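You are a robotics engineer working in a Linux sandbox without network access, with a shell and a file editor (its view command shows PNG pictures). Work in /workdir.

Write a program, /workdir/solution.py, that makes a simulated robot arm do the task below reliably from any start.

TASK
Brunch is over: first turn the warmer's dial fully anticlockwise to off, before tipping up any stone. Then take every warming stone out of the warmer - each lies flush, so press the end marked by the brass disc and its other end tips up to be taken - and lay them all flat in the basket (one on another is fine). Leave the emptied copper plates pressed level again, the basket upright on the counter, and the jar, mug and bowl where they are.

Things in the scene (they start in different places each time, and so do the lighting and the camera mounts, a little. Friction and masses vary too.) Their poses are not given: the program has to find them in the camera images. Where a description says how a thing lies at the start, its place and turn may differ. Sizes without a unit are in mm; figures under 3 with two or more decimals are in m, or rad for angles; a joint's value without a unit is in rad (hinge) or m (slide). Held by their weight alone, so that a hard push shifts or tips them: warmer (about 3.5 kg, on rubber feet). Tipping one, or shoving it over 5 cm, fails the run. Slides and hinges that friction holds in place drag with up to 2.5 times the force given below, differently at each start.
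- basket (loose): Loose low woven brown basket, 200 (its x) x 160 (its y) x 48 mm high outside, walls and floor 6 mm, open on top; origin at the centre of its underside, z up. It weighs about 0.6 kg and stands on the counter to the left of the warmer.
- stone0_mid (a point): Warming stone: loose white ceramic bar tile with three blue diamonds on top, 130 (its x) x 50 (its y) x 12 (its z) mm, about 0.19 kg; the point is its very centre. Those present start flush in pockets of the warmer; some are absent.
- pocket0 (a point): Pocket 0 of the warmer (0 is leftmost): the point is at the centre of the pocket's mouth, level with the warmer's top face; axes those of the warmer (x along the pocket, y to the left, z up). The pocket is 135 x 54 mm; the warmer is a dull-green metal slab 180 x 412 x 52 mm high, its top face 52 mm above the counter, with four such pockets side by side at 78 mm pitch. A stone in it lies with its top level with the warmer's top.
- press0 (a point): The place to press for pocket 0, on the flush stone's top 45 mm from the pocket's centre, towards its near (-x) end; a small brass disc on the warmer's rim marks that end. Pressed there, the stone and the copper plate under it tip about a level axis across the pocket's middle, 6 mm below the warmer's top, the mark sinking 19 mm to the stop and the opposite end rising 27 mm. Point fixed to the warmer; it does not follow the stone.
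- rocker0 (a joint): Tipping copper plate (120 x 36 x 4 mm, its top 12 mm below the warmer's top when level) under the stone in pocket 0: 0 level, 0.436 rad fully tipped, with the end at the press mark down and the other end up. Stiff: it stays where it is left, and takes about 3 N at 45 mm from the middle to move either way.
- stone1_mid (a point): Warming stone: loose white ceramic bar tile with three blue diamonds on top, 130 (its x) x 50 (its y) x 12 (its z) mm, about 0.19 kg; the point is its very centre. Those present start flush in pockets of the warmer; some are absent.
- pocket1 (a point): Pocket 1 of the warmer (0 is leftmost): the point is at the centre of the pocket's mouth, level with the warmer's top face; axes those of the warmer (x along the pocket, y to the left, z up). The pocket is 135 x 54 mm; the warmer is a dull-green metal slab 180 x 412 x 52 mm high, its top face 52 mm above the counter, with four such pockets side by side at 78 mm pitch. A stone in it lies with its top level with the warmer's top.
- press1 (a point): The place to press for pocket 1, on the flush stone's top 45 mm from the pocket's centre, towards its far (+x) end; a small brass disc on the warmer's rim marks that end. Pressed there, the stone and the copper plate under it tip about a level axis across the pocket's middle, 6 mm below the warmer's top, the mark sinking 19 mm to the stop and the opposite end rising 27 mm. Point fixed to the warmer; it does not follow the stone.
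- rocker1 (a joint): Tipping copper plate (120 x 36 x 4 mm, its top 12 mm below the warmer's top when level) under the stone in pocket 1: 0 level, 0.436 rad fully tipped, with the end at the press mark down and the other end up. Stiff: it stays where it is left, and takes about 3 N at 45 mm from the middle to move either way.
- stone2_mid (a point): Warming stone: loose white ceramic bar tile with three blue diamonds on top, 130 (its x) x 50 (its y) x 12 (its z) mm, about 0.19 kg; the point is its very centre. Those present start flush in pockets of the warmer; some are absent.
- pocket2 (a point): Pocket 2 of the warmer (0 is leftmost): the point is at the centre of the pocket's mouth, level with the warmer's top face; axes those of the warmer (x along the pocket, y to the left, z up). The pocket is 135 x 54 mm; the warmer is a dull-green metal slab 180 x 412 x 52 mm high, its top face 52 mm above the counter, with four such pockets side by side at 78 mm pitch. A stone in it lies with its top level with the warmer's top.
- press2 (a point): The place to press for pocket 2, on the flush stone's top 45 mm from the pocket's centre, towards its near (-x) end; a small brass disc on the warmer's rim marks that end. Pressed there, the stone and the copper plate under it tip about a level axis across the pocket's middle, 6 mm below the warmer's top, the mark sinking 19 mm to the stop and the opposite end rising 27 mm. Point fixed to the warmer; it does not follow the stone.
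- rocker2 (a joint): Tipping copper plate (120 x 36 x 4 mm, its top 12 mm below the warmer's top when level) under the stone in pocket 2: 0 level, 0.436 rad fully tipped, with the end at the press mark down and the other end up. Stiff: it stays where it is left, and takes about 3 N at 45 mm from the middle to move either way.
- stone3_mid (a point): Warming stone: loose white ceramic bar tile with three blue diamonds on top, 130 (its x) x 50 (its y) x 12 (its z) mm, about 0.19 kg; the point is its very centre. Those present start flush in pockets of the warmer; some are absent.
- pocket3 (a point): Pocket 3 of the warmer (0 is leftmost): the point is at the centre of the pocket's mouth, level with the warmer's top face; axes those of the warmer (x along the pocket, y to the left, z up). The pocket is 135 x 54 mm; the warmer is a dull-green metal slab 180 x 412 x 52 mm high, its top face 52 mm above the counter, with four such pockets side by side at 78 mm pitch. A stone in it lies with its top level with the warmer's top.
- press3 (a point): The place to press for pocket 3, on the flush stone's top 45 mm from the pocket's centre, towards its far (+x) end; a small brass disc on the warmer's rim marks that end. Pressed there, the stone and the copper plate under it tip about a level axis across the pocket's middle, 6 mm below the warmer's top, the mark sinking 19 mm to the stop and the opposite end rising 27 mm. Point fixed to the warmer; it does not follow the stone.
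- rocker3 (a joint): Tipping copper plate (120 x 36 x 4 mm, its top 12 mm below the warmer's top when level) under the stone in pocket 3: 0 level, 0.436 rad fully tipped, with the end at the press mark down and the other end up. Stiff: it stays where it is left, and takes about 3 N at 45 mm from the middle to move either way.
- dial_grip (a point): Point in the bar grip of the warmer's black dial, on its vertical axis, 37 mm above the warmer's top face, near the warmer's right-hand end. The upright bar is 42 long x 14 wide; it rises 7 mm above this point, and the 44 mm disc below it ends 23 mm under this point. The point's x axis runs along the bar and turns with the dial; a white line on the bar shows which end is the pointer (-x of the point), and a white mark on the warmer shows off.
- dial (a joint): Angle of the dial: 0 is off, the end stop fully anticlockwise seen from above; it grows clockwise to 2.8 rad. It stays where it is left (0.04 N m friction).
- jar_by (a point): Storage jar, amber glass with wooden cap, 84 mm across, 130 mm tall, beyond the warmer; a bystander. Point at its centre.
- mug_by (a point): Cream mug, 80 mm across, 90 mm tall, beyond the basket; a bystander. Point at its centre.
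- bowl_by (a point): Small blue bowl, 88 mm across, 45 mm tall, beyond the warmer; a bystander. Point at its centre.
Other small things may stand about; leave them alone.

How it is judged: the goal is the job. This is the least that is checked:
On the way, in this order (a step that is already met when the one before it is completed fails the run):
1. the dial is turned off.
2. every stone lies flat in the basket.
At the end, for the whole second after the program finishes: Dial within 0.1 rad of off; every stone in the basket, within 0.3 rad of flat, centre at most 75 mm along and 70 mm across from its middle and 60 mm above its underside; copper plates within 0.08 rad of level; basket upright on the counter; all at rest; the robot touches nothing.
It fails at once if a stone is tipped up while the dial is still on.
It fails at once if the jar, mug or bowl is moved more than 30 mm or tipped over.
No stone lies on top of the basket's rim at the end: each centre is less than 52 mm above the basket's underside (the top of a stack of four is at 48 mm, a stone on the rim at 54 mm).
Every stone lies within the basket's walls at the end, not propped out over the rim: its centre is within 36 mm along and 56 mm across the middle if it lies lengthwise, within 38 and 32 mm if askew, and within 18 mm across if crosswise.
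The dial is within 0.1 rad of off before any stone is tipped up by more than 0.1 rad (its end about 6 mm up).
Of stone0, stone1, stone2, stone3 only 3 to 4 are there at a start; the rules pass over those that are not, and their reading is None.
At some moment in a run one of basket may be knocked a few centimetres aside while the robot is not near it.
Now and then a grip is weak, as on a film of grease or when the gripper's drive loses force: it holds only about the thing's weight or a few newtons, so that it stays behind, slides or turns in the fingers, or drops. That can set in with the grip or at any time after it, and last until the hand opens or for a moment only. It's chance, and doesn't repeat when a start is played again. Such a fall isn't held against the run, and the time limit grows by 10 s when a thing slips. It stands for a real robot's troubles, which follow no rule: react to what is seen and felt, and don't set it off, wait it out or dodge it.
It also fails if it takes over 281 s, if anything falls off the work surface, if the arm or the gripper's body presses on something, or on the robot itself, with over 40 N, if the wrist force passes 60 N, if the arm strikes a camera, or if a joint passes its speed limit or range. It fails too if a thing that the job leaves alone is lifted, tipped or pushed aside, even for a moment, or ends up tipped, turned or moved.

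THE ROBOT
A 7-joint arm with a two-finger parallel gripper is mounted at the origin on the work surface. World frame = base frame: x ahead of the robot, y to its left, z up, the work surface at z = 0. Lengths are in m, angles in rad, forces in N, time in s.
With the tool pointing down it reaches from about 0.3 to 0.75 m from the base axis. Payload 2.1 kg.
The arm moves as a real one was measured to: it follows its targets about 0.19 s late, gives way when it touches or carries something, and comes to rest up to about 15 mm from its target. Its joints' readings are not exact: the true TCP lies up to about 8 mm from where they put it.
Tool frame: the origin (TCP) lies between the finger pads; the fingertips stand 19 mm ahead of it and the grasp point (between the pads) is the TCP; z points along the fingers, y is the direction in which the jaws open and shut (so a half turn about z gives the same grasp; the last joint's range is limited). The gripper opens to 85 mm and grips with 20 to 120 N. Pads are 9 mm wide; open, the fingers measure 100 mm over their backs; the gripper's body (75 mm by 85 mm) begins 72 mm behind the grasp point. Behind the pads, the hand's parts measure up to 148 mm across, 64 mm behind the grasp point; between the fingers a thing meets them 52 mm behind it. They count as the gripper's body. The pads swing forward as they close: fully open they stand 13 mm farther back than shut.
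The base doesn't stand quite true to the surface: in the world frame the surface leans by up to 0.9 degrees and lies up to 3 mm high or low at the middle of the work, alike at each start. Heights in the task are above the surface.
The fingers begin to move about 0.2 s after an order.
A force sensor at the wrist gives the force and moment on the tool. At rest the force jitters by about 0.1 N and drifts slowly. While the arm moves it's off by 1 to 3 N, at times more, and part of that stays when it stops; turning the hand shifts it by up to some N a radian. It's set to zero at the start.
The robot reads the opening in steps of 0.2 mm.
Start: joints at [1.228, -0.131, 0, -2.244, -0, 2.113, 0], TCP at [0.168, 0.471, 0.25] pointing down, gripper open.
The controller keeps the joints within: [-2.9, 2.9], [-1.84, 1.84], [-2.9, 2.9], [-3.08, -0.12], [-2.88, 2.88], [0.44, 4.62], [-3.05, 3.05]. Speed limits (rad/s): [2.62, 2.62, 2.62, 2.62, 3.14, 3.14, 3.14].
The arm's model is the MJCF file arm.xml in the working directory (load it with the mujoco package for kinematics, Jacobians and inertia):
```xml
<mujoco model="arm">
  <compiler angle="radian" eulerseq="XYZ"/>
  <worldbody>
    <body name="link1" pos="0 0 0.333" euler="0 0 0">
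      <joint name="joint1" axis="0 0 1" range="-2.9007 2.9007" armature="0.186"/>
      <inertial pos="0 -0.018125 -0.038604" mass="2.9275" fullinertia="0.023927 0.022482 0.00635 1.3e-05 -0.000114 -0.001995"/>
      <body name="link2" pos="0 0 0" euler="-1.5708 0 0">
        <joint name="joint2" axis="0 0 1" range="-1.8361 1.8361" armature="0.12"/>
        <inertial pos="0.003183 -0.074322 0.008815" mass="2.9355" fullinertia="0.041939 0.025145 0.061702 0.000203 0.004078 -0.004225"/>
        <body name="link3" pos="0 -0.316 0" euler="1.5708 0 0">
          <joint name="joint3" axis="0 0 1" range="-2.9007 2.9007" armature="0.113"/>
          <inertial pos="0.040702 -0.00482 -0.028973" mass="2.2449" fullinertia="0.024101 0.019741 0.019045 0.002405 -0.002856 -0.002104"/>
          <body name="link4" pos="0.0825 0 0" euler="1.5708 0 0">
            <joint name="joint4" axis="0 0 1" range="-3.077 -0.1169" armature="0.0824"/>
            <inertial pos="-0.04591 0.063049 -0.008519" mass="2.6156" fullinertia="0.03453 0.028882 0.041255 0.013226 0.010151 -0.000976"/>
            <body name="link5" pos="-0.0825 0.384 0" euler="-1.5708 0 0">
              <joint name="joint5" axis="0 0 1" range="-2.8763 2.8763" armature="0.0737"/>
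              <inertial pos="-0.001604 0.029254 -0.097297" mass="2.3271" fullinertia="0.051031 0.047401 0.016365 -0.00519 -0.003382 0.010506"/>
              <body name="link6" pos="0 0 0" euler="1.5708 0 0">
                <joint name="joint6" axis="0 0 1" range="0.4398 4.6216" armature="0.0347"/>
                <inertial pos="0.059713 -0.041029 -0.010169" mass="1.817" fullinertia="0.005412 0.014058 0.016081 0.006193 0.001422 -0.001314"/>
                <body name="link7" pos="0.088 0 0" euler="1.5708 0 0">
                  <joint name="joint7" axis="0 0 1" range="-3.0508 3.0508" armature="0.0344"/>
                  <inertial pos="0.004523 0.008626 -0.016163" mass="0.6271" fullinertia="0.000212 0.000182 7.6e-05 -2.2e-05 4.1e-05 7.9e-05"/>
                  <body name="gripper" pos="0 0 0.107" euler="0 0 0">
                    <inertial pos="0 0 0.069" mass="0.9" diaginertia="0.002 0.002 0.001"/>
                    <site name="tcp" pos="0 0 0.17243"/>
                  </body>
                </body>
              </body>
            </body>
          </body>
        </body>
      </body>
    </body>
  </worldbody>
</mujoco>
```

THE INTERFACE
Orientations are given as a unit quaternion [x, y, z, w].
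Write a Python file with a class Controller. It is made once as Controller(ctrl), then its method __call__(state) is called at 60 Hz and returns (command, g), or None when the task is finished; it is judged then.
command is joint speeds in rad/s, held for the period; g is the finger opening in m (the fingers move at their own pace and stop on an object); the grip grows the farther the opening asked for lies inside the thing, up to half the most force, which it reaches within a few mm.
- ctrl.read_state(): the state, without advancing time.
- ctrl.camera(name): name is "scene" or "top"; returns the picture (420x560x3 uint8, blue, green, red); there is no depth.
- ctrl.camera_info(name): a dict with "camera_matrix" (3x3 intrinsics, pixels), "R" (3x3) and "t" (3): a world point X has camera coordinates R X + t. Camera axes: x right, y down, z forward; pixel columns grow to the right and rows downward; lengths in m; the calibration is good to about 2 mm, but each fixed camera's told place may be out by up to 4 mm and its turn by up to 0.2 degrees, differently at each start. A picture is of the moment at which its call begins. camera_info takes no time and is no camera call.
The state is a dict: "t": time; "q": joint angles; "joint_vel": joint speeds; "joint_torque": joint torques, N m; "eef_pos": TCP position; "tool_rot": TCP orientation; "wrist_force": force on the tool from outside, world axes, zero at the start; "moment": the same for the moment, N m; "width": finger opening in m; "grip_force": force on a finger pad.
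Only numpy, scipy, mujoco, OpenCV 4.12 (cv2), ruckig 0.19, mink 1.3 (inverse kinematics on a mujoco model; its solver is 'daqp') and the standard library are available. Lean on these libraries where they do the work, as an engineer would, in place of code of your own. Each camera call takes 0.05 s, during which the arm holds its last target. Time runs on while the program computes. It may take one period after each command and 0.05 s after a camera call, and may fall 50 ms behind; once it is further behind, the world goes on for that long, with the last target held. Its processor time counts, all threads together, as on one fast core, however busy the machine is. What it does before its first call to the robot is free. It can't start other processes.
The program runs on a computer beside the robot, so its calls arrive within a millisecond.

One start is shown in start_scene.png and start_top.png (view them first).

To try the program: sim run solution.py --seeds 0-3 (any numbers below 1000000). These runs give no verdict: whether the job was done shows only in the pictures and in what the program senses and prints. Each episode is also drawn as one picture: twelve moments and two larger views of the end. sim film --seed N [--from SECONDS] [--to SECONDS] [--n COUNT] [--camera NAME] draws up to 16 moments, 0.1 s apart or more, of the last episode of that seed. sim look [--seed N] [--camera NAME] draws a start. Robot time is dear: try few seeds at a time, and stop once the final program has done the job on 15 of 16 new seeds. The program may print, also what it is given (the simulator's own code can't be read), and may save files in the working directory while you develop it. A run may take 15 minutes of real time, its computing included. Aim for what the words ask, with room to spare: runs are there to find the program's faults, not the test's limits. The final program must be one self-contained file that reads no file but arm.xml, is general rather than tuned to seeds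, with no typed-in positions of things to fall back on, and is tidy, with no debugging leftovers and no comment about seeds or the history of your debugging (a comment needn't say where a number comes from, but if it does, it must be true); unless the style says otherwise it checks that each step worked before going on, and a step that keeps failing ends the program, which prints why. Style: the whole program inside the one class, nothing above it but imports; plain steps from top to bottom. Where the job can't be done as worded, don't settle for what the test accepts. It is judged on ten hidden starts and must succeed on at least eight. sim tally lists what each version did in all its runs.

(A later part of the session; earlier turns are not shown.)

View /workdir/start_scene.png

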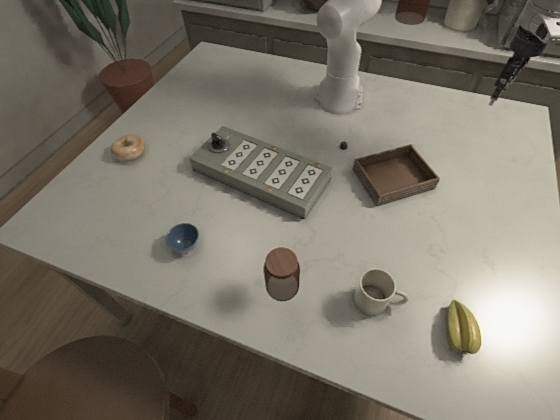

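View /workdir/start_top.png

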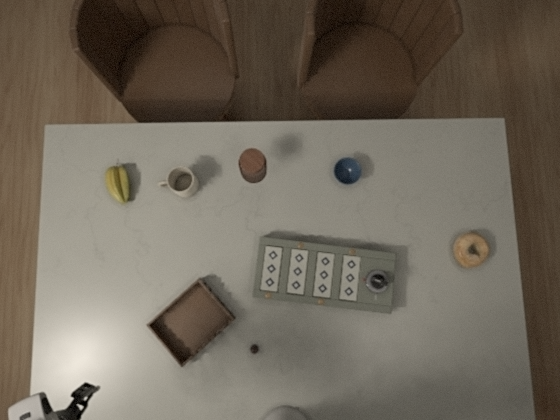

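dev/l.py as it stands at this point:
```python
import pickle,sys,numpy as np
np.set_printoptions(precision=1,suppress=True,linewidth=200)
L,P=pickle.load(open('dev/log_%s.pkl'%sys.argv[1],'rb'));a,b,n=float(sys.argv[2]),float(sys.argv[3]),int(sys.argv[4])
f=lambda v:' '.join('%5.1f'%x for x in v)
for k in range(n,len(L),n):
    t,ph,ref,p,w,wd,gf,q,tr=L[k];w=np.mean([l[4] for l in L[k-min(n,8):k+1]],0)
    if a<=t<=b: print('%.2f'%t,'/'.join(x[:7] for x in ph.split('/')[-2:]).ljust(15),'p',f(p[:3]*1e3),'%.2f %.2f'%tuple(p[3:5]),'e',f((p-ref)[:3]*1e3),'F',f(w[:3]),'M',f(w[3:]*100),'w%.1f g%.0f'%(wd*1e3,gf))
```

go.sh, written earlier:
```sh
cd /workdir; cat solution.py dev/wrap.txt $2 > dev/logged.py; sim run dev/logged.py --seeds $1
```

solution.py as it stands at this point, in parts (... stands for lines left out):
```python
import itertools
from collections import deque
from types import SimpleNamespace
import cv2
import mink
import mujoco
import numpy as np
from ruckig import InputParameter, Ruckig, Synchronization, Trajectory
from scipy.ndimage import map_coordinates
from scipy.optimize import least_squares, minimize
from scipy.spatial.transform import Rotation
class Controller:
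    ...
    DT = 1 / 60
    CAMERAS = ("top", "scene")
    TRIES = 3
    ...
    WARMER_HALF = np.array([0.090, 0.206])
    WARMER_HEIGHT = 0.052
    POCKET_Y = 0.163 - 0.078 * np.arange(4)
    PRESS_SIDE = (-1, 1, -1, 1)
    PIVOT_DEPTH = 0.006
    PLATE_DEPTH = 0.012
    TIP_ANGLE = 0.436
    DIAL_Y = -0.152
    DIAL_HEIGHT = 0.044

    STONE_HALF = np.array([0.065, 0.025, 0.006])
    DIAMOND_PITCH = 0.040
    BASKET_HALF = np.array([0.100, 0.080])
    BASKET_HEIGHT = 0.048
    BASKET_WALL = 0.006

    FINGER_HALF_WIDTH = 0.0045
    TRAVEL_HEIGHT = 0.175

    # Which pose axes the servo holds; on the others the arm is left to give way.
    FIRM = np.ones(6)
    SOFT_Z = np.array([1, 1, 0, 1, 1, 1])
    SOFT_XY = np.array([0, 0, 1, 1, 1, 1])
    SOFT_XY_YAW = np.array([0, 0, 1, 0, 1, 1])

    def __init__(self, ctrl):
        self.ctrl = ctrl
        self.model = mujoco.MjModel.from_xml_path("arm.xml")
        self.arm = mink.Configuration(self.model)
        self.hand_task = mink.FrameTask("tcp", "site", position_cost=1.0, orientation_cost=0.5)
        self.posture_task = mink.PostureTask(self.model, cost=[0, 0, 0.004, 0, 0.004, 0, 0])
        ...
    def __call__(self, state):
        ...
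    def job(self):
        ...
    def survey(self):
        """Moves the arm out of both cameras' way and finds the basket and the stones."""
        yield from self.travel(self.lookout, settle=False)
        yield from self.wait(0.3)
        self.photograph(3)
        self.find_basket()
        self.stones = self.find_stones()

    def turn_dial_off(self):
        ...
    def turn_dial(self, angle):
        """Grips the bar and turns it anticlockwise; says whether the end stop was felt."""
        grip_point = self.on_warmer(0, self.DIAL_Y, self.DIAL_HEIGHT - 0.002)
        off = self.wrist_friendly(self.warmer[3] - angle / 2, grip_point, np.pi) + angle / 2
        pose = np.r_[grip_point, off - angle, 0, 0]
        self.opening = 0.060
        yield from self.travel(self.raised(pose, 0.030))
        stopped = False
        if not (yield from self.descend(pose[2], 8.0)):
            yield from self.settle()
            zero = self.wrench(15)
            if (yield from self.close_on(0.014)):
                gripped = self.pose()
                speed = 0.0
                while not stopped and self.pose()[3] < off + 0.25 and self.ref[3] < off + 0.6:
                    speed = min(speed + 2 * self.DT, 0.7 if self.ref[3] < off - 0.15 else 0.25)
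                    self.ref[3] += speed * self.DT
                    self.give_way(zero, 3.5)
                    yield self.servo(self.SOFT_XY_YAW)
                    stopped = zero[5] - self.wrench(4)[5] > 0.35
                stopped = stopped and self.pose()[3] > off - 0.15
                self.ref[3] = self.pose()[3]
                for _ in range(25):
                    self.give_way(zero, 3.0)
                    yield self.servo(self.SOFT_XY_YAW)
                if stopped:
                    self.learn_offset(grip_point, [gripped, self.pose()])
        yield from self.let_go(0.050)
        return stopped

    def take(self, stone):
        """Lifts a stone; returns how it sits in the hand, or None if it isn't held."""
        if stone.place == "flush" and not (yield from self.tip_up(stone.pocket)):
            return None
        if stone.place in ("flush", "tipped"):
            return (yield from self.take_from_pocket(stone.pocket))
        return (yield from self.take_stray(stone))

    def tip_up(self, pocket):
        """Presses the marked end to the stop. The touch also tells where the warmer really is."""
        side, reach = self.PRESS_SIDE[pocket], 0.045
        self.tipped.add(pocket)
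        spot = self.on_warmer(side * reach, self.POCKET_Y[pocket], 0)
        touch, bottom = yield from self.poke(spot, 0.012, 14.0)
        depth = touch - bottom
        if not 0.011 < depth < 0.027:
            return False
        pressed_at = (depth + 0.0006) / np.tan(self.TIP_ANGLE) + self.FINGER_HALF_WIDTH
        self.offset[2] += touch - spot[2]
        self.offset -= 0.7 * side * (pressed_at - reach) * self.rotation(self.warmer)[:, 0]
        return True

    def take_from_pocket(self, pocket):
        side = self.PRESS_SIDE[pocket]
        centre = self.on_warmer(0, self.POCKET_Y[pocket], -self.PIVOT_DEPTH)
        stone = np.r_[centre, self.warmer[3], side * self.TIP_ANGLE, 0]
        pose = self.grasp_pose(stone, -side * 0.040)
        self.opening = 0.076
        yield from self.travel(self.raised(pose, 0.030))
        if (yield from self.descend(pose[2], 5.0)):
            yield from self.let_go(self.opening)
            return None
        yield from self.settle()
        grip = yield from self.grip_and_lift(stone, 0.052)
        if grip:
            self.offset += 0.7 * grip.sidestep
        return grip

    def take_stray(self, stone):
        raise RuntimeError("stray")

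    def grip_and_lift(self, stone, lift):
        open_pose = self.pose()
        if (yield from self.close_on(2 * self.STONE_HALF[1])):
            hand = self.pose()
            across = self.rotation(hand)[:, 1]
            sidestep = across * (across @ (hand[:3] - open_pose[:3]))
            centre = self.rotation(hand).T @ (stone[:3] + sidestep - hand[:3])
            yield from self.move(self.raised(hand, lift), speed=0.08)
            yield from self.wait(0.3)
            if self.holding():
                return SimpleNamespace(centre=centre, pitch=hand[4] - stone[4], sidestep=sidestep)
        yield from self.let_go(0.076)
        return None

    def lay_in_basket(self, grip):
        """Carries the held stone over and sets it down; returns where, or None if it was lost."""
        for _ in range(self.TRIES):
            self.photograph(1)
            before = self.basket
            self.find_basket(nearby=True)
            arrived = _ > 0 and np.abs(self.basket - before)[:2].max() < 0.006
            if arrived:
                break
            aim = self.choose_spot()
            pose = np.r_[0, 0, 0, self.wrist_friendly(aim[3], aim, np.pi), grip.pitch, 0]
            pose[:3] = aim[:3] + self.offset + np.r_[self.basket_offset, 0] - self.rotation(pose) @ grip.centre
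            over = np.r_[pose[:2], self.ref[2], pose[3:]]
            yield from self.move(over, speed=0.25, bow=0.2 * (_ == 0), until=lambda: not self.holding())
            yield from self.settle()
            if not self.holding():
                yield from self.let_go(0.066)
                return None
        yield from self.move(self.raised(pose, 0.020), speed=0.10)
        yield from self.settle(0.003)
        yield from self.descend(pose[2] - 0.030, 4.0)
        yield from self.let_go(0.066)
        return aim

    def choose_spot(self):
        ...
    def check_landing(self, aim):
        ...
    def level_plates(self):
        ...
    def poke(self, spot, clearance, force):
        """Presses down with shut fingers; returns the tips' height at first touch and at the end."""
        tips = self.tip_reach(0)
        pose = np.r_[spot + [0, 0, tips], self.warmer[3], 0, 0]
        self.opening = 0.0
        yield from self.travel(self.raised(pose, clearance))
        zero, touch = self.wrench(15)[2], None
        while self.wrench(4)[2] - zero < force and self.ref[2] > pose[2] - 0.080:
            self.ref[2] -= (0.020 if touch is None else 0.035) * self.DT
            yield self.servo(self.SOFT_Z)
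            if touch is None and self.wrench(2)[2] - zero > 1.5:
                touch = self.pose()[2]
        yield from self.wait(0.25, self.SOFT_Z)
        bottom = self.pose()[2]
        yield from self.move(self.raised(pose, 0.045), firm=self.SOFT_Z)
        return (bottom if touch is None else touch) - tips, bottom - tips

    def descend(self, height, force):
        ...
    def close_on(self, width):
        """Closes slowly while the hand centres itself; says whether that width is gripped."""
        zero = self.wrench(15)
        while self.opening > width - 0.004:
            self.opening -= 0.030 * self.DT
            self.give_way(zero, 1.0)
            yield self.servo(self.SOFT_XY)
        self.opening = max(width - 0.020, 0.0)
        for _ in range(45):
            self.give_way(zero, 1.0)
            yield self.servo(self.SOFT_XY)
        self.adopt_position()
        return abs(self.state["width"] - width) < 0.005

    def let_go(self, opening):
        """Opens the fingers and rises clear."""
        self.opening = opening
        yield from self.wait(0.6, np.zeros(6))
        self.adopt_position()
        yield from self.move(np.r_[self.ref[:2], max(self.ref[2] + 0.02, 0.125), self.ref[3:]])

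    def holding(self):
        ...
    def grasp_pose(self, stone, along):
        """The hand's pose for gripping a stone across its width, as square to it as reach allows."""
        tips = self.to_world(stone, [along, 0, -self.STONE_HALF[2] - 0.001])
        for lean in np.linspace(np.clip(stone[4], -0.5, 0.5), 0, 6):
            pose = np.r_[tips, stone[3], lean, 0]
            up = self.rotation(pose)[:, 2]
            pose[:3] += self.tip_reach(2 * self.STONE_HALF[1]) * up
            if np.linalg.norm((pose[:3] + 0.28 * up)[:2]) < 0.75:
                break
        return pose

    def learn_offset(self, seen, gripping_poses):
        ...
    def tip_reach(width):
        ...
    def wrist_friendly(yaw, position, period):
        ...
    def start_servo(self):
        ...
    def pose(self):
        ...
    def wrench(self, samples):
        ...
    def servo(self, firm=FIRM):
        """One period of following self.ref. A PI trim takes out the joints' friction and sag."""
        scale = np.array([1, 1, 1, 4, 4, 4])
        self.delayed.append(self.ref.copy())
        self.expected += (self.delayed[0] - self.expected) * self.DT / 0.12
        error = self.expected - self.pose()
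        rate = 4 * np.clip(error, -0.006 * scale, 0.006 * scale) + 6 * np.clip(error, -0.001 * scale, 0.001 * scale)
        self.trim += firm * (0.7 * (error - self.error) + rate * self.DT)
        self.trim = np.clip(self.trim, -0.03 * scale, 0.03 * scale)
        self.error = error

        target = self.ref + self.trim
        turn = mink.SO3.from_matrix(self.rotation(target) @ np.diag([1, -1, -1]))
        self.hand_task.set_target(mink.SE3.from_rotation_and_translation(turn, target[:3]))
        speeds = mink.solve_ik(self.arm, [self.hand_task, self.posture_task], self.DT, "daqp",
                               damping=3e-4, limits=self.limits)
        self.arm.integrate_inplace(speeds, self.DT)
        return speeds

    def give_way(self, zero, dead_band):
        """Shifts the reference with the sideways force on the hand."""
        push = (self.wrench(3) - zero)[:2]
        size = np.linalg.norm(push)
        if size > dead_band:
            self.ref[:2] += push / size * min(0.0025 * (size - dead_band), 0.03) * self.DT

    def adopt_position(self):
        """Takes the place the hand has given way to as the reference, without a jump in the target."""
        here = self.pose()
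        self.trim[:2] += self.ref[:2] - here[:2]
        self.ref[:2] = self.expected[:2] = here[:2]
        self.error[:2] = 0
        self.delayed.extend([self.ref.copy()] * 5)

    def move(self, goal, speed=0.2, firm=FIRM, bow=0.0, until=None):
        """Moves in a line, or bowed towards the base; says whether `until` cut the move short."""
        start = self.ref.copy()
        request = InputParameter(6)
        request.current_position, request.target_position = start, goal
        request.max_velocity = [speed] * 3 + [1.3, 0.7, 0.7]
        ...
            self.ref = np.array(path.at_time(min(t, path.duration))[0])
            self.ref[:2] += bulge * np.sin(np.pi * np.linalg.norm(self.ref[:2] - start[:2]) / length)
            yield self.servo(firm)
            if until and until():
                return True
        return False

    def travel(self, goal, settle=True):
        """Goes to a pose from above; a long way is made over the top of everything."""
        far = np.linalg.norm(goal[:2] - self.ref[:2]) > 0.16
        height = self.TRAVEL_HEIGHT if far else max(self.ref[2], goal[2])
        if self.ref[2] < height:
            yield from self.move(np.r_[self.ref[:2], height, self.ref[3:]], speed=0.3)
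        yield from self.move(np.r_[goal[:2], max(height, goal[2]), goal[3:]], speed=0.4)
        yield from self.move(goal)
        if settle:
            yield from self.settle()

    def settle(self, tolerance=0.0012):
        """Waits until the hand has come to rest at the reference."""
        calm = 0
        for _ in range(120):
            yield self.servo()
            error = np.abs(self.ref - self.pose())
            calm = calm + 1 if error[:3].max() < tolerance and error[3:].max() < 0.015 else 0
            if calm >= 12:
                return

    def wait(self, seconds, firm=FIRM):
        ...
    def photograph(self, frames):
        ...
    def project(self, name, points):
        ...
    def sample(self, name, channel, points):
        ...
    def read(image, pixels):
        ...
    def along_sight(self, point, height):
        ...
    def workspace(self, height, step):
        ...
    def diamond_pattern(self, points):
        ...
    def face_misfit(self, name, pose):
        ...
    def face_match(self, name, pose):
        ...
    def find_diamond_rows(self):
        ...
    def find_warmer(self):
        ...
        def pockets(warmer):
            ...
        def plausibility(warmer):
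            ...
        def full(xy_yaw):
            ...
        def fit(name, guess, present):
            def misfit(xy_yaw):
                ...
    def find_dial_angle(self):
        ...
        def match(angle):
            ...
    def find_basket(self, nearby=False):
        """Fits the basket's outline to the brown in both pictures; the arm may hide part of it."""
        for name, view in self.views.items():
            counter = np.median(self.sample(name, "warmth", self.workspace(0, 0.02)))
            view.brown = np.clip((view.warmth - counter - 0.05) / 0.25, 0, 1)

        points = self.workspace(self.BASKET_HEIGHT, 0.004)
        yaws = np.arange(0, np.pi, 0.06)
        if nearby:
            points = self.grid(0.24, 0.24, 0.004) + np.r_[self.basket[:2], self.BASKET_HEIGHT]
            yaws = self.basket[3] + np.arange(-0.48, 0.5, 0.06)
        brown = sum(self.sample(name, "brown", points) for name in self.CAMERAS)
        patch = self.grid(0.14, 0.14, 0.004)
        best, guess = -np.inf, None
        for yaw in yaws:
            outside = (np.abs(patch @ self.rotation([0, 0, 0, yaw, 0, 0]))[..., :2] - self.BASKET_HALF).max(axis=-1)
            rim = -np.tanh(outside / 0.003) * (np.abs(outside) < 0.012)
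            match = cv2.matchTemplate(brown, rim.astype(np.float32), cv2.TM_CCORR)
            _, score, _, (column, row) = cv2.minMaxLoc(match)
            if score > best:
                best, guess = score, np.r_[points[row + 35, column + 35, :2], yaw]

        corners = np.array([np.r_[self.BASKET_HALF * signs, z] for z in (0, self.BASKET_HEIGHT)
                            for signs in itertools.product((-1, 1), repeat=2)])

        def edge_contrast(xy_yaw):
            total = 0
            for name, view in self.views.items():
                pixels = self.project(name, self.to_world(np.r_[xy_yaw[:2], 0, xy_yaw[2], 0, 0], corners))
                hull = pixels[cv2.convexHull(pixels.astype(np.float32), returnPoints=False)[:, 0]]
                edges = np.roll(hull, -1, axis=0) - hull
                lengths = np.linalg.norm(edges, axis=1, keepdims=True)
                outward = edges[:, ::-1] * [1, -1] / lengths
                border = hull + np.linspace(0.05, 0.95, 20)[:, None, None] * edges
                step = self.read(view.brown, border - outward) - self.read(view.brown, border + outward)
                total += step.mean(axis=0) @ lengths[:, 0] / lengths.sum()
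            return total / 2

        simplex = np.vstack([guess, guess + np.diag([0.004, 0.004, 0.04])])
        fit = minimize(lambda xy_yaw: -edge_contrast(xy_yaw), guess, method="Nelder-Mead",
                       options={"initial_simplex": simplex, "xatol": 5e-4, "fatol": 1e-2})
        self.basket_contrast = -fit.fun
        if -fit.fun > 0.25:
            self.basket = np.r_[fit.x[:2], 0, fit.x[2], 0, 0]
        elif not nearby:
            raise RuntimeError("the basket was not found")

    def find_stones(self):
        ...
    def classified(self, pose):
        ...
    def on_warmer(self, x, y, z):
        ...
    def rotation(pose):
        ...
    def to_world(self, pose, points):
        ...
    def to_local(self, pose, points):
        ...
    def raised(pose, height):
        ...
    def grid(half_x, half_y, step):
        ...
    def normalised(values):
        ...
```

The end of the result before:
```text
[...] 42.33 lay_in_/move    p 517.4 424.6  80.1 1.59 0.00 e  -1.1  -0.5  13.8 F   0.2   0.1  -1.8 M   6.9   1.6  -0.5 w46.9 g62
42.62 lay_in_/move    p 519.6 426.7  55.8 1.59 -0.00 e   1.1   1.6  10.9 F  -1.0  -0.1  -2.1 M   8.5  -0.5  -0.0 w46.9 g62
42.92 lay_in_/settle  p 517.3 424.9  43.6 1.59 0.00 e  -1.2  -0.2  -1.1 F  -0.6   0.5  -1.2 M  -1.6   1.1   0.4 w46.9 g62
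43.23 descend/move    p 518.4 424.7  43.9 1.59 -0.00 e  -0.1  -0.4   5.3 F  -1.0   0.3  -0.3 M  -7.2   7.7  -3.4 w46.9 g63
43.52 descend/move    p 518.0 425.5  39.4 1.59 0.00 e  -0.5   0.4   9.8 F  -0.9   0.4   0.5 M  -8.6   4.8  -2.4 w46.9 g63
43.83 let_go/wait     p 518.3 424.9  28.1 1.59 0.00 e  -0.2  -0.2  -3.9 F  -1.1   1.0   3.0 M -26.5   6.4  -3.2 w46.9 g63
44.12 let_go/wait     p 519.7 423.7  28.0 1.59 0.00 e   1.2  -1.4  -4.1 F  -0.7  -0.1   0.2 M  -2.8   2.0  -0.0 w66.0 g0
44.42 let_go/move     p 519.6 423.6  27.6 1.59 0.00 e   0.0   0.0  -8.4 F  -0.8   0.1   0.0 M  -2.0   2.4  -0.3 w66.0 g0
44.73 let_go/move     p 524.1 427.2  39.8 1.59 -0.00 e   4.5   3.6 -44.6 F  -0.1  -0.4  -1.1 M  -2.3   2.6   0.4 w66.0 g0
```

```bash
cd /workdir; python dev/l.py 479_111 37.5 38.5 3; python - <<'E'
import pickle,numpy as np
np.set_printoptions(precision=2,suppress=True,linewidth=200)
L,P=pickle.load(open('dev/log_479_111.pkl','rb'))
for l in L[::5]:
    if 37.3<l[0]<38.8: print('%.2f'%l[0],l[7],l[2][:3]*1e3,l[8][:3]*1e3)
for l in L[::4]:
    if 'lay_in_basket/move' in l[1] and np.abs(l[4][:2]).max()>5: print('%.2f'%l[0],l[4])
E
python dev/l.py 479_111 66 77 18
```

```text
37.52 lay_in_/move    p 584.7  22.4 123.4 -0.45 -0.43 e  -3.3   2.1  -3.7 F   1.8  -2.7  -0.9 M  29.3  53.2  -4.4 w46.9 g62
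37.58 lay_in_/move    p 584.4  22.0 122.7 -0.45 -0.43 e  -2.8   1.4  -4.4 F   1.5  -2.7  -1.4 M  32.0  55.6  -4.6 w46.9 g62
37.62 lay_in_/move    p 584.3  21.5 122.4 -0.45 -0.43 e  -0.5  -0.2  -4.7 F   1.5  -2.8  -1.4 M  29.5  55.4  -5.4 w46.9 g62
37.67 lay_in_/move    p 584.2  21.1 122.4 -0.45 -0.43 e   3.3  -2.9  -4.7 F   1.3  -3.0  -1.4 M  28.9  55.1  -6.0 w46.9 g62
37.73 lay_in_/move    p 584.3  21.0 122.9 -0.45 -0.43 e   8.2  -6.9  -4.2 F   1.7  -2.9  -1.3 M  28.5  53.7  -5.8 w46.9 g62
37.77 lay_in_/move    p 583.9  21.5 123.6 -0.45 -0.43 e  13.8 -11.8  -3.5 F   1.6  -3.1  -1.2 M  24.6  52.0  -6.5 w46.9 g62
37.83 lay_in_/move    p 583.3  22.8 124.5 -0.45 -0.42 e  20.1 -17.5  -2.6 F   1.4  -3.1  -1.3 M  23.7  52.8  -7.8 w46.9 g62
37.88 lay_in_/move    p 582.3  25.3 125.7 -0.43 -0.42 e  26.9 -23.3  -1.4 F   1.7  -3.2  -1.0 M  21.5  48.2  -7.5 w46.9 g62
37.92 lay_in_/move    p 580.1  29.3 126.9 -0.40 -0.41 e  32.9 -28.3  -0.2 F   2.5  -3.8  -0.4 M  16.3  39.6  -7.2 w46.9 g62
37.98 lay_in_/move    p 578.3  34.1 129.6 -0.37 -0.41 e  39.3 -32.9   2.5 F   7.9  -8.8   2.7 M -174.4 -153.4 -32.1 w46.9 g62
38.02 lay_in_/move    p 577.0  38.3 134.0 -0.33 -0.40 e  45.8 -38.2   6.9 F   9.6  -9.2   3.2 M -217.5 -213.5 -34.3 w46.9 g62
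38.08 lay_in_/move    p 573.8  43.7 138.3 -0.29 -0.40 e  50.0 -42.5  11.2 F   8.8  -7.0   3.3 M -118.1 -164.1 -22.5 w46.9 g63
38.12 lay_in_/move    p 563.6  53.6 137.9 -0.24 -0.38 e  47.0 -42.4  10.8 F   4.3  -5.2   3.6 M -17.1   4.3 -10.5 w46.9 g62
38.17 lay_in_/move    p 549.4  67.2 134.3 -0.18 -0.35 e  39.5 -38.7   7.2 F   1.7  -3.6   1.7 M  -8.2  22.6  -9.0 w46.9 g62
38.23 lay_in_/move    p 534.2  82.1 129.6 -0.11 -0.33 e  30.4 -34.0   2.5 F   1.0  -2.7   0.5 M   5.8  43.4  -5.3 w46.9 g62
38.27 lay_in_/move    p 520.0  96.8 125.3 -0.04 -0.30 e  21.9 -29.7  -1.8 F  -0.7  -1.4  -1.2 M  11.6  58.6  -2.8 w46.9 g62
38.33 lay_in_/move    p 508.3 110.2 122.3 0.03 -0.29 e  15.2 -27.0  -4.8 F  -0.1   0.2  -2.4 M  13.6  62.5  -0.7 w46.9 g62
38.38 lay_in_/move    p 499.5 121.6 121.1 0.10 -0.28 e  11.0 -26.4  -6.0 F  -0.0  -1.1  -1.5 M  13.1  61.6   0.1 w46.9 g62
38.42 lay_in_/move    p 493.4 130.9 121.5 0.16 -0.27 e   8.8 -28.2  -5.6 F  -0.2  -1.6  -1.5 M   8.9  57.4  -0.2 w46.9 g62
38.48 lay_in_/move    p 489.5 138.2 123.0 0.23 -0.26 e   8.1 -32.3  -4.1 F   0.6  -0.9  -1.1 M   3.7  48.9  -0.5 w46.9 g62
37.38 [ 0.66  0.18 -0.61 -2.41 -0.47  2.91  0.96] [588.03  20.33 127.1 ] [-3.24  0.46  6.57]
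37.56 [ 0.59  0.18 -0.55 -2.41 -0.52  2.91  1.  ] [587.58  20.5  127.1 ] [-0.45 -1.07 10.22]
37.64 [ 0.58  0.18 -0.53 -2.41 -0.52  2.91  1.01] [583.58  22.29 127.1 ] [ 1.29 -1.36 12.66]
37.73 [ 0.55  0.17 -0.51 -2.41 -0.53  2.91  1.01] [576.08  27.89 127.1 ] [ 1.34 -0.8  14.31]
37.81 [ 0.52  0.17 -0.48 -2.41 -0.53  2.9   1.01] [565.58  37.84 127.1 ] [-1.63  1.33 15.12]
37.89 [ 0.49  0.15 -0.44 -2.41 -0.53  2.89  0.98] [552.64  51.51 127.1 ] [-7.79  4.47 14.79]
37.98 [ 0.45  0.13 -0.39 -2.42 -0.51  2.88  0.92] [539.05  66.98 127.1 ] [-15.04   8.27  12.01]
38.06 [ 0.42  0.11 -0.34 -2.43 -0.46  2.88  0.81] [526.17  82.92 127.1 ] [-23.98  14.53   4.32]
38.14 [ 0.4   0.07 -0.29 -2.47 -0.38  2.87  0.68] [514.35  99.27 127.1 ] [-23.74  15.67   2.08]
38.23 [ 0.42  0.04 -0.27 -2.53 -0.29  2.86  0.53] [503.79 116.14 127.1 ] [-17.32  11.31   5.06]
38.31 [ 0.49  0.01 -0.29 -2.57 -0.2   2.86  0.38] [494.68 133.59 127.1 ] [-9.79  4.22 10.39]
38.39 [ 0.55 -0.01 -0.31 -2.59 -0.12  2.86  0.24] [487.18 151.68 127.1 ] [-4.31  0.16 14.22]
38.48 [ 0.58 -0.02 -0.31 -2.6  -0.05  2.84  0.09] [481.38 170.47 127.1 ] [-2.71  0.66 15.03]
38.56 [ 0.59 -0.03 -0.3  -2.6   0.01  2.82 -0.05] [477.37 189.97 127.1 ] [-2.4   6.49 13.62]
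38.64 [ 0.59 -0.04 -0.28 -2.58  0.05  2.78 -0.18] [475.16 210.2  127.1 ] [-1.33 13.37 10.4 ]
38.73 [ 0.59 -0.04 -0.24 -2.56  0.09  2.75 -0.28] [474.74 231.14 127.1 ] [ 1.42 16.23  6.28]
37.99 [ 9.64 -8.84  2.34 -2.05 -1.93 -0.31]
38.06 [ 7.92 -4.6   0.45 -0.14 -0.75 -0.04]
38.12 [ 3.4  -5.41  2.39 -0.2   0.01 -0.11]
137.51 [ 0.56 -5.56 -2.64 -0.59 -0.71  0.07]
137.57 [ 1.79 -6.34 -1.42 -0.61 -0.75  0.07]
137.64 [ 1.13 -5.27 -1.37 -0.52 -0.79  0.06]
66.29 take_fr/settle  p 488.5 -20.1  70.3 -0.45 0.44 e  -1.1   0.4  -3.3 F   1.3  -2.6  -0.9 M -31.1 -62.8  -0.4 w76.0 g0
66.59 take_fr/settle  p 490.9 -20.6  71.6 -0.45 0.43 e   1.2  -0.1  -2.0 F   1.5  -2.5  -0.9 M -31.1 -62.0  -0.2 w76.0 g0
66.89 take_fr/settle  p 491.9 -20.8  73.4 -0.45 0.43 e   2.2  -0.2  -0.2 F   1.5  -2.4  -0.8 M -31.2 -61.5  -0.3 w76.0 g0
67.19 take_fr/settle  p 489.5 -20.3  73.6 -0.45 0.44 e  -0.2   0.2   0.0 F   1.7  -2.4  -1.0 M -30.9 -61.9  -0.2 w76.0 g0
67.49 grip_an/close_o p 489.5 -20.3  73.6 -0.45 0.44 e  -0.2   0.2   0.0 F   1.6  -2.3  -0.8 M -30.7 -62.4  -0.5 w73.6 g0
67.79 grip_an/close_o p 489.5 -20.3  73.6 -0.45 0.44 e  -0.2   0.2   0.1 F   1.6  -2.4  -0.8 M -31.3 -63.5  -0.5 w64.8 g0
68.09 grip_an/close_o p 489.6 -20.3  73.9 -0.45 0.44 e  -0.1   0.2   0.3 F   1.5  -2.5  -0.8 M -31.0 -62.6  -1.0 w55.8 g0
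68.39 grip_an/close_o p 489.9 -20.5  74.6 -0.45 0.44 e   0.3   0.1   1.0 F   0.9  -2.9   0.0 M -37.6 -39.0   6.3 w47.6 g48
68.69 grip_an/close_o p 490.0 -20.5  74.8 -0.45 0.44 e   0.3   0.1   1.2 F   1.6  -2.7   0.2 M -35.1 -51.7   3.2 w46.9 g63
68.99 grip_an/move    p 489.9 -20.5  74.7 -0.45 0.44 e  -0.0  -0.0   1.0 F   2.0  -2.8   0.8 M -33.8 -56.8   2.3 w46.9 g63
69.29 grip_an/move    p 490.0 -20.5  74.8 -0.45 0.44 e   0.0  -0.0 -16.7 F   2.1  -2.8   0.6 M -34.5 -61.0   1.9 w46.9 g63
69.59 grip_an/move    p 488.6 -19.7  92.4 -0.45 0.44 e  -1.4   0.8 -23.1 F   1.3  -2.1  -3.6 M -39.2 -74.9   0.2 w46.9 g63
69.89 grip_an/wait    p 490.6 -20.7 126.9 -0.45 0.43 e   0.6  -0.2   0.2 F   1.9  -2.4  -1.5 M -35.8 -73.1  -1.0 w46.9 g63
70.19 lay_in_/move    p 487.6 -20.9 127.2 -0.46 0.44 e  -2.4  -0.4   0.5 F   1.8  -2.3  -2.6 M -37.0 -74.1  -0.6 w46.9 g63
70.59 lay_in_/move    p 488.2 -20.6 126.2 -0.45 0.44 e   5.4 -12.1  -0.5 F   1.6  -2.5  -2.4 M -39.1 -75.8   0.4 w46.9 g63
70.89 lay_in_/move    p 484.1   7.4 124.5 -0.26 0.40 e  24.4 -28.9  -2.2 F   2.7  -4.1  -2.9 M -42.8 -84.5   3.8 w46.9 g63
71.19 lay_in_/move    p 451.5  69.4 129.3 0.14 0.31 e   6.2 -23.0   2.6 F   1.4  -0.1  -3.2 M   9.1 -58.8  -3.5 w46.9 g63
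71.49 lay_in_/move    p 440.6 112.5 129.1 0.52 0.22 e -11.3 -42.1   2.3 F   1.4  -0.3  -1.5 M   6.0 -30.9   0.3 w46.9 g63
71.79 lay_in_/move    p 452.7 183.6 128.1 0.92 0.14 e -26.9 -38.9   1.4 F   0.0   0.1  -1.5 M  17.1 -10.3  -1.1 w46.9 g63
72.09 lay_in_/move    p 492.8 247.6 129.2 1.31 0.07 e -23.5 -38.5   2.5 F   0.0  -0.0  -0.5 M   6.3   1.2   0.2 w46.9 g63
72.39 lay_in_/move    p 528.5 303.2 121.1 1.56 0.00 e  -0.3  -3.0  -5.7 F   0.7   0.6  -1.9 M   3.5  -4.4   0.3 w46.9 g63
72.80 lay_in_/settle  p 535.6 307.7 121.8 1.60 -0.00 e   6.8   1.4  -4.9 F  -0.8   0.1  -1.5 M -12.7   0.1   0.2 w46.9 g63
73.10 lay_in_/settle  p 533.1 308.4 128.2 1.59 -0.00 e   4.2   2.2   1.5 F  -0.5   0.2  -1.9 M -10.8   0.0   0.2 w46.9 g63
73.40 lay_in_/settle  p 526.7 303.8 126.0 1.59 0.00 e  -2.2  -2.4  -0.8 F  -1.0  -0.3  -1.7 M -12.9   1.4   0.9 w46.9 g63
73.70 lay_in_/settle  p 528.1 306.5 127.4 1.59 -0.00 e  -0.7   0.3   0.6 F  -0.8   0.1  -1.2 M -10.7   0.2   0.4 w46.9 g63
74.00 lay_in_/settle  p 529.1 305.6 128.0 1.59 -0.00 e   0.3  -0.6   1.2 F  -0.7   0.2  -1.6 M -12.1   2.1  -0.0 w46.9 g63
74.40 lay_in_/move    p 527.9 306.9 127.5 1.59 -0.00 e  -1.0   0.7   0.8 F  -0.9   0.1  -1.5 M -12.4   2.1   0.1 w46.9 g63
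74.70 lay_in_/move    p 527.9 304.8 124.7 1.59 0.00 e  -0.9  -1.4  17.1 F  -0.6   0.2  -0.9 M -12.0   0.8   0.5 w46.9 g63
75.00 lay_in_/move    p 528.7 306.8  93.2 1.59 -0.00 e  -0.2   0.5  15.6 F  -1.0   0.1  -1.6 M -11.2  -0.9  -0.5 w46.9 g63
75.30 lay_in_/move    p 529.3 306.5  62.7 1.59 -0.00 e   0.5   0.3   5.2 F  -1.1   0.3  -2.2 M -11.1   2.5   0.3 w46.9 g63
75.60 descend/move    p 529.6 306.7  57.8 1.59 -0.00 e   0.8   0.5   0.4 F  -0.7   0.1  -1.6 M -14.2   1.1   0.3 w46.9 g63
75.90 descend/move    p 528.2 306.5  56.8 1.59 0.00 e  -0.6   0.3   7.4 F  -0.9   0.5  -1.1 M  -8.4   1.2  -0.2 w46.9 g63
76.20 descend/move    p 528.5 304.2  45.2 1.59 0.00 e  -0.3  -2.0   4.8 F  -0.6   0.0  -1.3 M -11.9   1.1  -0.1 w46.9 g63
76.50 let_go/wait     p 528.1 305.0  37.7 1.59 0.00 e  -0.8  -1.2   0.2 F  -1.4  -0.1   1.3 M -26.3  22.2   1.8 w46.9 g63
76.80 let_go/wait     p 529.7 306.1  39.0 1.59 -0.00 e   0.9  -0.1   1.5 F  -1.0   0.2   0.4 M  -2.1   2.9  -0.4 w66.0 g0
```

```bash
cd /workdir; cat > dev/ed.py <<'E'
class Ed:
    def __enter__(s): s.s=open('/workdir/solution.py').read(); return s
    def __exit__(s,e,*a):
        if e is None: open('/workdir/solution.py','w').write(s.s)
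    def r(s,a,b):
        assert a in s.s,a
        s.s=s.s.replace(a,b)
    def f(s,name,new):
        import re
        m=re.search(r'(    @staticmethod\n)?    def %s\(.*?\n\n(?=    (def |@|# ---))'%name,s.s,re.S); assert m,name
        s.s=s.s[:m.start()]+(new.strip('\n')+'\n\n' if new else '')+s.s[m.end():]
E
cd dev; python - <<'E'
from ed import Ed
with Ed() as e:
    e.r('''    SOFT_XY = np.array([0, 0, 1, 1, 1, 1])
    SOFT_XY_YAW = np.array([0, 0, 1, 0, 1, 1])
''','''    SOFT = np.zeros(6)
''')
    e.r('self.SOFT_XY_YAW','self.SOFT');e.r('self.SOFT_XY','self.SOFT');e.r('0.6, np.zeros(6)','0.6, self.SOFT')
    e.r('''    FINGER_HALF_WIDTH = 0.0045
''','''    LIFT_HEIGHT = 0.140
    CARRY_HEIGHT = 0.120
''')
    e.r('(depth + 0.0006) / np.tan(self.TIP_ANGLE) + self.FINGER_HALF_WIDTH','depth / np.tan(self.TIP_ANGLE)')
    e.r('0.011 < depth < 0.027','0.014 < depth < 0.028')
    e.r('self.offset -= 0.7 * side','self.offset -= 0.6 * side')
    e.r('''        pose = self.grasp_pose(stone, -side * 0.040)
''','''        stone[:3] = self.to_world(stone, [side * 0.006, 0, 0])      # it slides down to the pocket's end
        pose = self.grasp_pose(stone, -side * 0.046)
''')
    e.r('self.grip_and_lift(stone, 0.052)','self.grip_and_lift(stone, -side * 0.015 * self.rotation(self.warmer)[:2, 0])')
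    e.r('def grip_and_lift(self, stone, lift):\n','def grip_and_lift(self, stone, drift):\n')
    e.r('self.move(self.raised(hand, lift), speed=0.08)','self.move(np.r_[hand[:2] + drift, self.LIFT_HEIGHT, self.ref[3:]], speed=0.08)')
    e.r('np.r_[pose[:2], self.ref[2], pose[3:]]','np.r_[pose[:2], self.CARRY_HEIGHT, pose[3:]]')
    e.r('''bow=0.2 * (_ == 0), until=lambda: not self.holding())
            yield from self.settle()''','''bow=0.2 * (_ == 0), until=lambda: not self.holding())
            yield from self.settle(0.004)''')
    e.r('''        yield from self.move(self.raised(pose, 0.020), speed=0.10)
        yield from self.settle(0.003)
        yield from self.descend(pose[2] - 0.030, 4.0)''','''        yield from self.move(self.raised(pose, 0.030), speed=0.10)
        yield from self.settle(0.003)
        yield from self.descend(pose[2] - 0.030, 6.0)''')
    e.r('''rate = 4 * np.clip(error, -0.006 * scale, 0.006 * scale) + 6 * np.clip(error, -0.001 * scale, 0.001 * scale)''','''rate = 3.5 * np.clip(error, -0.008 * scale, 0.008 * scale)''')
    e.r('0.7 * (error - self.error)','0.3 * (error - self.error)')
    e.r('tolerance=0.0012','tolerance=0.0016')
    e.r('yield from self.travel(self.raised(pose, 0.030))','yield from self.travel(self.raised(pose, 0.030), 0.003)')
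    e.r('yield from self.travel(self.raised(pose, clearance))','yield from self.travel(self.raised(pose, clearance), 0.002)')
    e.r('def travel(self, goal, settle=True)','def travel(self, goal, tolerance)')
    e.r('''        if settle:
            yield from self.settle()''','''        yield from self.settle(tolerance)''')
    e.r('''self.travel(self.lookout, settle=False)
        yield from self.wait(0.3)''','self.travel(self.lookout, 0.02)')
    e.r('error[3:].max() < 0.015','error[3:].max() < 12 * tolerance')
    e.f('give_way','''
    def give_way(self, zero, dead_band):
        """Shifts the reference with the force on the hand."""
        push = (self.wrench(3) - zero)[:3]
        size = np.linalg.norm(push)
        if size > dead_band:
            self.ref[:3] += push / size * min(0.0025 * (size - dead_band), 0.03) * self.DT
''')
    e.f('adopt_position','''
    def adopt_position(self):
        """Takes the place the hand has given way to as the reference, without a jump in the target."""
        here = self.pose()[:3]
        self.trim[:3] += self.ref[:3] - here
        self.ref[:3] = self.expected[:3] = here
        self.error[:3] = 0
        self.delayed.extend([self.ref.copy()] * 5)
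''')
    e.f('take_stray','''
    def take_stray(self, stray):
        """Picks up a stone that has been dropped, where the fingers have most room beside it."""
        stone = stray.pose.copy()
        yaw = self.wrist_friendly(stone[3], stone, np.pi)
        stone[3:] = np.r_[yaw, stone[4:] * np.cos(yaw - stone[3])]

        def obstruction(along):
            tips = self.to_world(stone, [[along, y, -self.STONE_HALF[2]] for y in (-0.045, -0.032, 0.032, 0.045)])
            return max(max(self.height_near(tip) - tip[2] for tip in tips), 0.004) + 0.1 * abs(along)

        along = min(np.linspace(-0.05, 0.05, 11), key=obstruction)
        stone[:3] += self.offset
        pose = self.grasp_pose(stone, along)
        self.opening = 0.072
        swing = self.tip_reach(2 * self.STONE_HALF[1]) - self.tip_reach(self.opening)
        yield from self.travel(self.raised(pose, 0.025), 0.002)
        yield from self.descend(pose[2] - swing - 0.005, 4.0)
        yield from self.move(self.raised(self.ref, swing + 0.001))
        yield from self.settle()
        return (yield from self.grip_and_lift(stone, np.zeros(2)))

    def height_near(self, point):
        """How high the warmer, its dial or the basket's wall stand at a point."""
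        on_warmer = self.to_local(self.warmer, point)[:2]
        if np.linalg.norm(on_warmer - [0, self.DIAL_Y]) < 0.035:
            return self.WARMER_HEIGHT + self.DIAL_HEIGHT
        if np.all(np.abs(on_warmer) < self.WARMER_HALF + 0.008):
            return self.WARMER_HEIGHT
        outside = np.max(np.abs(self.to_local(self.basket, point)[:2]) - self.BASKET_HALF)
        return self.BASKET_HEIGHT if -0.014 < outside < 0.008 else 0.0
''')
    e.r('''            pose = np.r_[tips, stone[3], lean, 0]''','''            pose = np.r_[tips, stone[3], lean, np.clip(stone[5], -0.4, 0.4)]''')
    e.r('if -fit.fun > 0.25','if -fit.fun > 0.15')
E
cd ..; sed -i 's/s.basket_contrast<.25/s.basket_contrast<.2/' dev/wrap.txt; time sh dev/go.sh 1-4
```

```text
seed 1: ran (151.22 s, 2.79 s of it while the program computed)
  peaks (forces smoothed over 0.04 s; joint_speed as a share of its limit): {'wrist_N': 18.87, 'joint_speed': 0.56}
  printed:
    0.0 log 603_152 [ 0.604 -0.153  0.268]
    0.0 basket {} [0.525 0.401 1.537] 0.55
    0.0 stones flush0 flush1 flush2 flush3 off [0. 0. 0.] [0. 0.]
    0.0 dial 2.55
    15.6 turn_dial True
    19.1 stones flush0 flush1 flush2 flush3 off [ 3.5 -8.9  0. ] [0. 0.]
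    19.1 dial -0.03
    27.0 tip_up touch 1.0 bottom -18.8
    39.6 lay_in_basket descend True 34.8
    43.6 basket {} [0.506 0.377 1.532] 0.54
    43.6 stones ('basket', '[ 3.  2. 14.]', '[ 1.509  0.005 -0.01 ]') flush1 flush2 flush3 off [ 1.6 -8.   1. ] [0. 0.]
    51.5 level_plates touch 8.3 bottom -10.6
    57.1 tip_up touch 2.0 bottom -17.3
    70.6 lay_in_basket descend True 29.3
    74.5 stones ('basket', '[-5. -1. 26.]', '[ 1.514  0.002 -0.016]') flush2 flush3 off [ 3.9 -8.1  2.9] [0. 0.]
    82.5 level_plates touch 10.2 bottom -12.6
    88.3 tip_up touch -0.3 bottom -21.0
    101.8 lay_in_basket descend True 31.4
    105.7 stones ('basket', '[-4.  2. 38.]', '[ 1.507  0.002 -0.011]') flush3 off [ 3.6 -8.2  2.6] [-0.4  3.4]
    114.0 level_plates touch 7.7 bottom -12.6
    120.1 tip_up touch -0.0 bottom -21.0
    133.4 lay_in_basket descend True 29.2
    137.4 stones ('basket', '[-1. -2. 50.]', '[ 1.504  0.003 -0.01 ]') off [ 3.9 -9.   2.6] [1.  5.2]
    146.0 level_plates touch 10.8 bottom -12.6
    149.3 stones ('basket', '[-1. -2. 50.]', '[ 1.501  0.001 -0.009]') off [ 3.9 -9.   2.6] [-0.5  5.7]
    Done: dial off, 4 stones in the basket, plates level.
seed 2: ran (151.04 s, 2.79 s of it while the program computed)
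  peaks (forces smoothed over 0.04 s; joint_speed as a share of its limit): {'wrist_N': 17.72, 'joint_speed': 0.49}
  printed:
    0.0 log 532_202 [ 0.533 -0.203 -0.554]
    0.0 basket {} [0.344 0.395 0.078] 0.50
    0.0 stones flush0 flush1 flush2 flush3 off [0. 0. 0.] [0. 0.]
    0.0 dial 1.98
    15.2 turn_dial True
    18.8 stones flush0 flush1 flush2 flush3 off [-0.3 -7.   0. ] [0. 0.]
    18.8 dial -0.03
    26.7 tip_up touch 1.1 bottom -17.1
    39.9 lay_in_basket descend True 33.7
    43.7 stones ('basket', '[-4. -6. 15.]', '[ 0.043  0.001 -0.012]') flush1 flush2 flush3 off [-2.4 -3.5  1.1] [0. 0.]
    51.7 level_plates touch 7.9 bottom -10.8
    57.1 tip_up touch 1.7 bottom -17.0
    64.0 basket {'nearby': True} [0.373 0.377 0.082] 0.53
    70.4 lay_in_basket descend True 29.9
    74.3 stones ('basket', '[ 3. -7. 27.]', '[ 0.052 -0.001  0.007]') flush2 flush3 off [-0.3 -5.5  2.8] [1.8 3.6]
    82.3 level_plates touch 9.4 bottom -12.4
    88.2 tip_up touch -0.0 bottom -20.5
    101.8 lay_in_basket descend True 29.9
    105.7 stones ('basket', '[-1. -2. 39.]', '[ 0.063 -0.005 -0.014]') flush3 off [-0.2 -4.1  2.7] [-0.4  6.8]
    114.3 level_plates touch 7.2 bottom -12.7
    119.9 tip_up touch 0.0 bottom -19.7
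    133.6 lay_in_basket descend True 30.4
    137.5 stones ('basket', '[ 3. -2. 50.]', '[ 0.053 -0.001  0.006]') off [ 0.4 -6.3  2.8] [0.9 6.1]
    145.8 level_plates touch 9.3 bottom -12.4
    149.2 stones ('basket', '[ 3. -2. 50.]', '[ 0.052  0.002 -0.011]') off [ 0.4 -6.3  2.8] [-0.9  6.9]
    Done: dial off, 4 stones in the basket, plates level.
seed 3: ran (123.03 s, 2.05 s of it while the program computed)
  peaks (forces smoothed over 0.04 s; joint_speed as a share of its limit): {'wrist_N': 20.01, 'joint_speed': 0.57}
  printed:
    0.0 log 511_230 [ 0.512 -0.23   0.036]
    0.0 basket {} [0.379 0.464 1.784] 0.49
    0.0 stones flush0 flush2 flush3 off [0. 0. 0.] [0. 0.]
    0.0 dial 2.22
    15.1 turn_dial True
    18.8 stones flush0 flush2 flush3 off [ 2.1 -4.2  0. ] [0. 0.]
    18.8 dial 0.09
    26.7 tip_up touch 0.6 bottom -18.0
    40.5 lay_in_basket descend True 35.7
    44.1 basket {} [0.352 0.463 1.783] 0.49
    44.1 stones ('basket', '[-1.  6. 14.]', '[-1.388 -0.003  0.002]') flush2 flush3 off [-1.  -1.8  0.6] [0. 0.]
    52.2 level_plates touch 7.8 bottom -10.3
    59.3 tip_up touch -0.2 bottom -19.8
    73.5 lay_in_basket descend True 33.1
    77.0 stones ('basket', '[-0. 10. 26.]', '[-1.367 -0.003  0.002]') flush3 off [-2.8 -2.6  0.4] [0. 0.]
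    85.4 level_plates touch 7.7 bottom -10.2
    91.2 tip_up touch 2.2 bottom -16.2
    105.5 lay_in_basket descend True 30.5
    109.0 stones ('basket', '[-5.  4. 38.]', '[-1.379 -0.003  0.003]') off [ 0.5 -3.2  2.6] [5.8 1.4]
    117.6 level_plates touch 10.3 bottom -12.4
    121.2 stones ('basket', '[-5.  4. 38.]', '[-1.38  -0.001 -0.001]') off [ 0.5 -3.2  2.6] [3.4 4.2]
    Done: dial off, 3 stones in the basket, plates level.
seed 4: ran (148.65 s, 2.83 s of it while the program computed)
  peaks (forces smoothed over 0.04 s; joint_speed as a share of its limit): {'wrist_N': 18.53, 'joint_speed': 0.49}
  printed:
    0.0 log 572_040 [ 0.572 -0.04  -0.17 ]
    0.0 basket {} [0.45  0.336 2.728] 0.45
    0.0 stones flush0 flush1 flush2 flush3 off [0. 0. 0.] [0. 0.]
    0.0 dial 2.55
    15.9 turn_dial True
    19.2 stones flush0 flush1 flush2 flush3 off [ 4.1 -3.9  0. ] [0. 0.]
    19.2 dial -0.06
    26.8 tip_up touch 1.3 bottom -18.4
    38.7 lay_in_basket descend True 33.0
    43.0 stones ('basket', '[-0.  7. 16.]', '[-0.456  0.009  0.013]') flush1 flush2 flush3 off [ 3.  -0.2  1.3] [0. 0.]
    51.0 level_plates touch 7.4 bottom -10.7
    56.4 tip_up touch 1.8 bottom -16.6
    69.4 lay_in_basket descend True 27.4
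    73.7 stones ('basket', '[-5.  3. 28.]', '[-0.435  0.006 -0.   ]') flush2 flush3 off [ 6.3 -1.3  3.1] [0.7 3.5]
    81.3 level_plates touch 9.3 bottom -12.5
    87.1 tip_up touch -0.1 bottom -21.5
    99.5 lay_in_basket descend True 28.5
    103.7 stones ('basket', '[ 1. -1. 41.]', '[-0.433  0.002  0.009]') flush3 off [ 7.  -0.6  3. ] [-2.7  4.9]
    111.9 level_plates touch 7.2 bottom -12.8
    118.2 tip_up touch -0.2 bottom -20.2
    131.4 lay_in_basket descend True 27.9
    135.7 stones ('basket', '[-3. -0. 52.]', '[-0.439  0.003  0.004]') off [ 8.1 -1.7  2.8] [-1.2  3.7]
    143.6 level_plates touch 9.6 bottom -12.4
    146.7 stones ('basket', '[-3. -0. 52.]', '[-0.44   0.004  0.001]') off [ 8.1 -1.7  2.8] [-3.2  4.4]
    Done: dial off, 4 stones in the basket, plates level.
seed 1 drawn, picture: /workdir/pics/film_22_1.png
seed 2 drawn, picture: /workdir/pics/film_22_2.png
seed 3 drawn, picture: /workdir/pics/film_22_3.png
seed 4 drawn, picture: /workdir/pics/film_22_4.png
4 run

real	2m17.305s
user	0m0.022s
sys	0m0.007s
```

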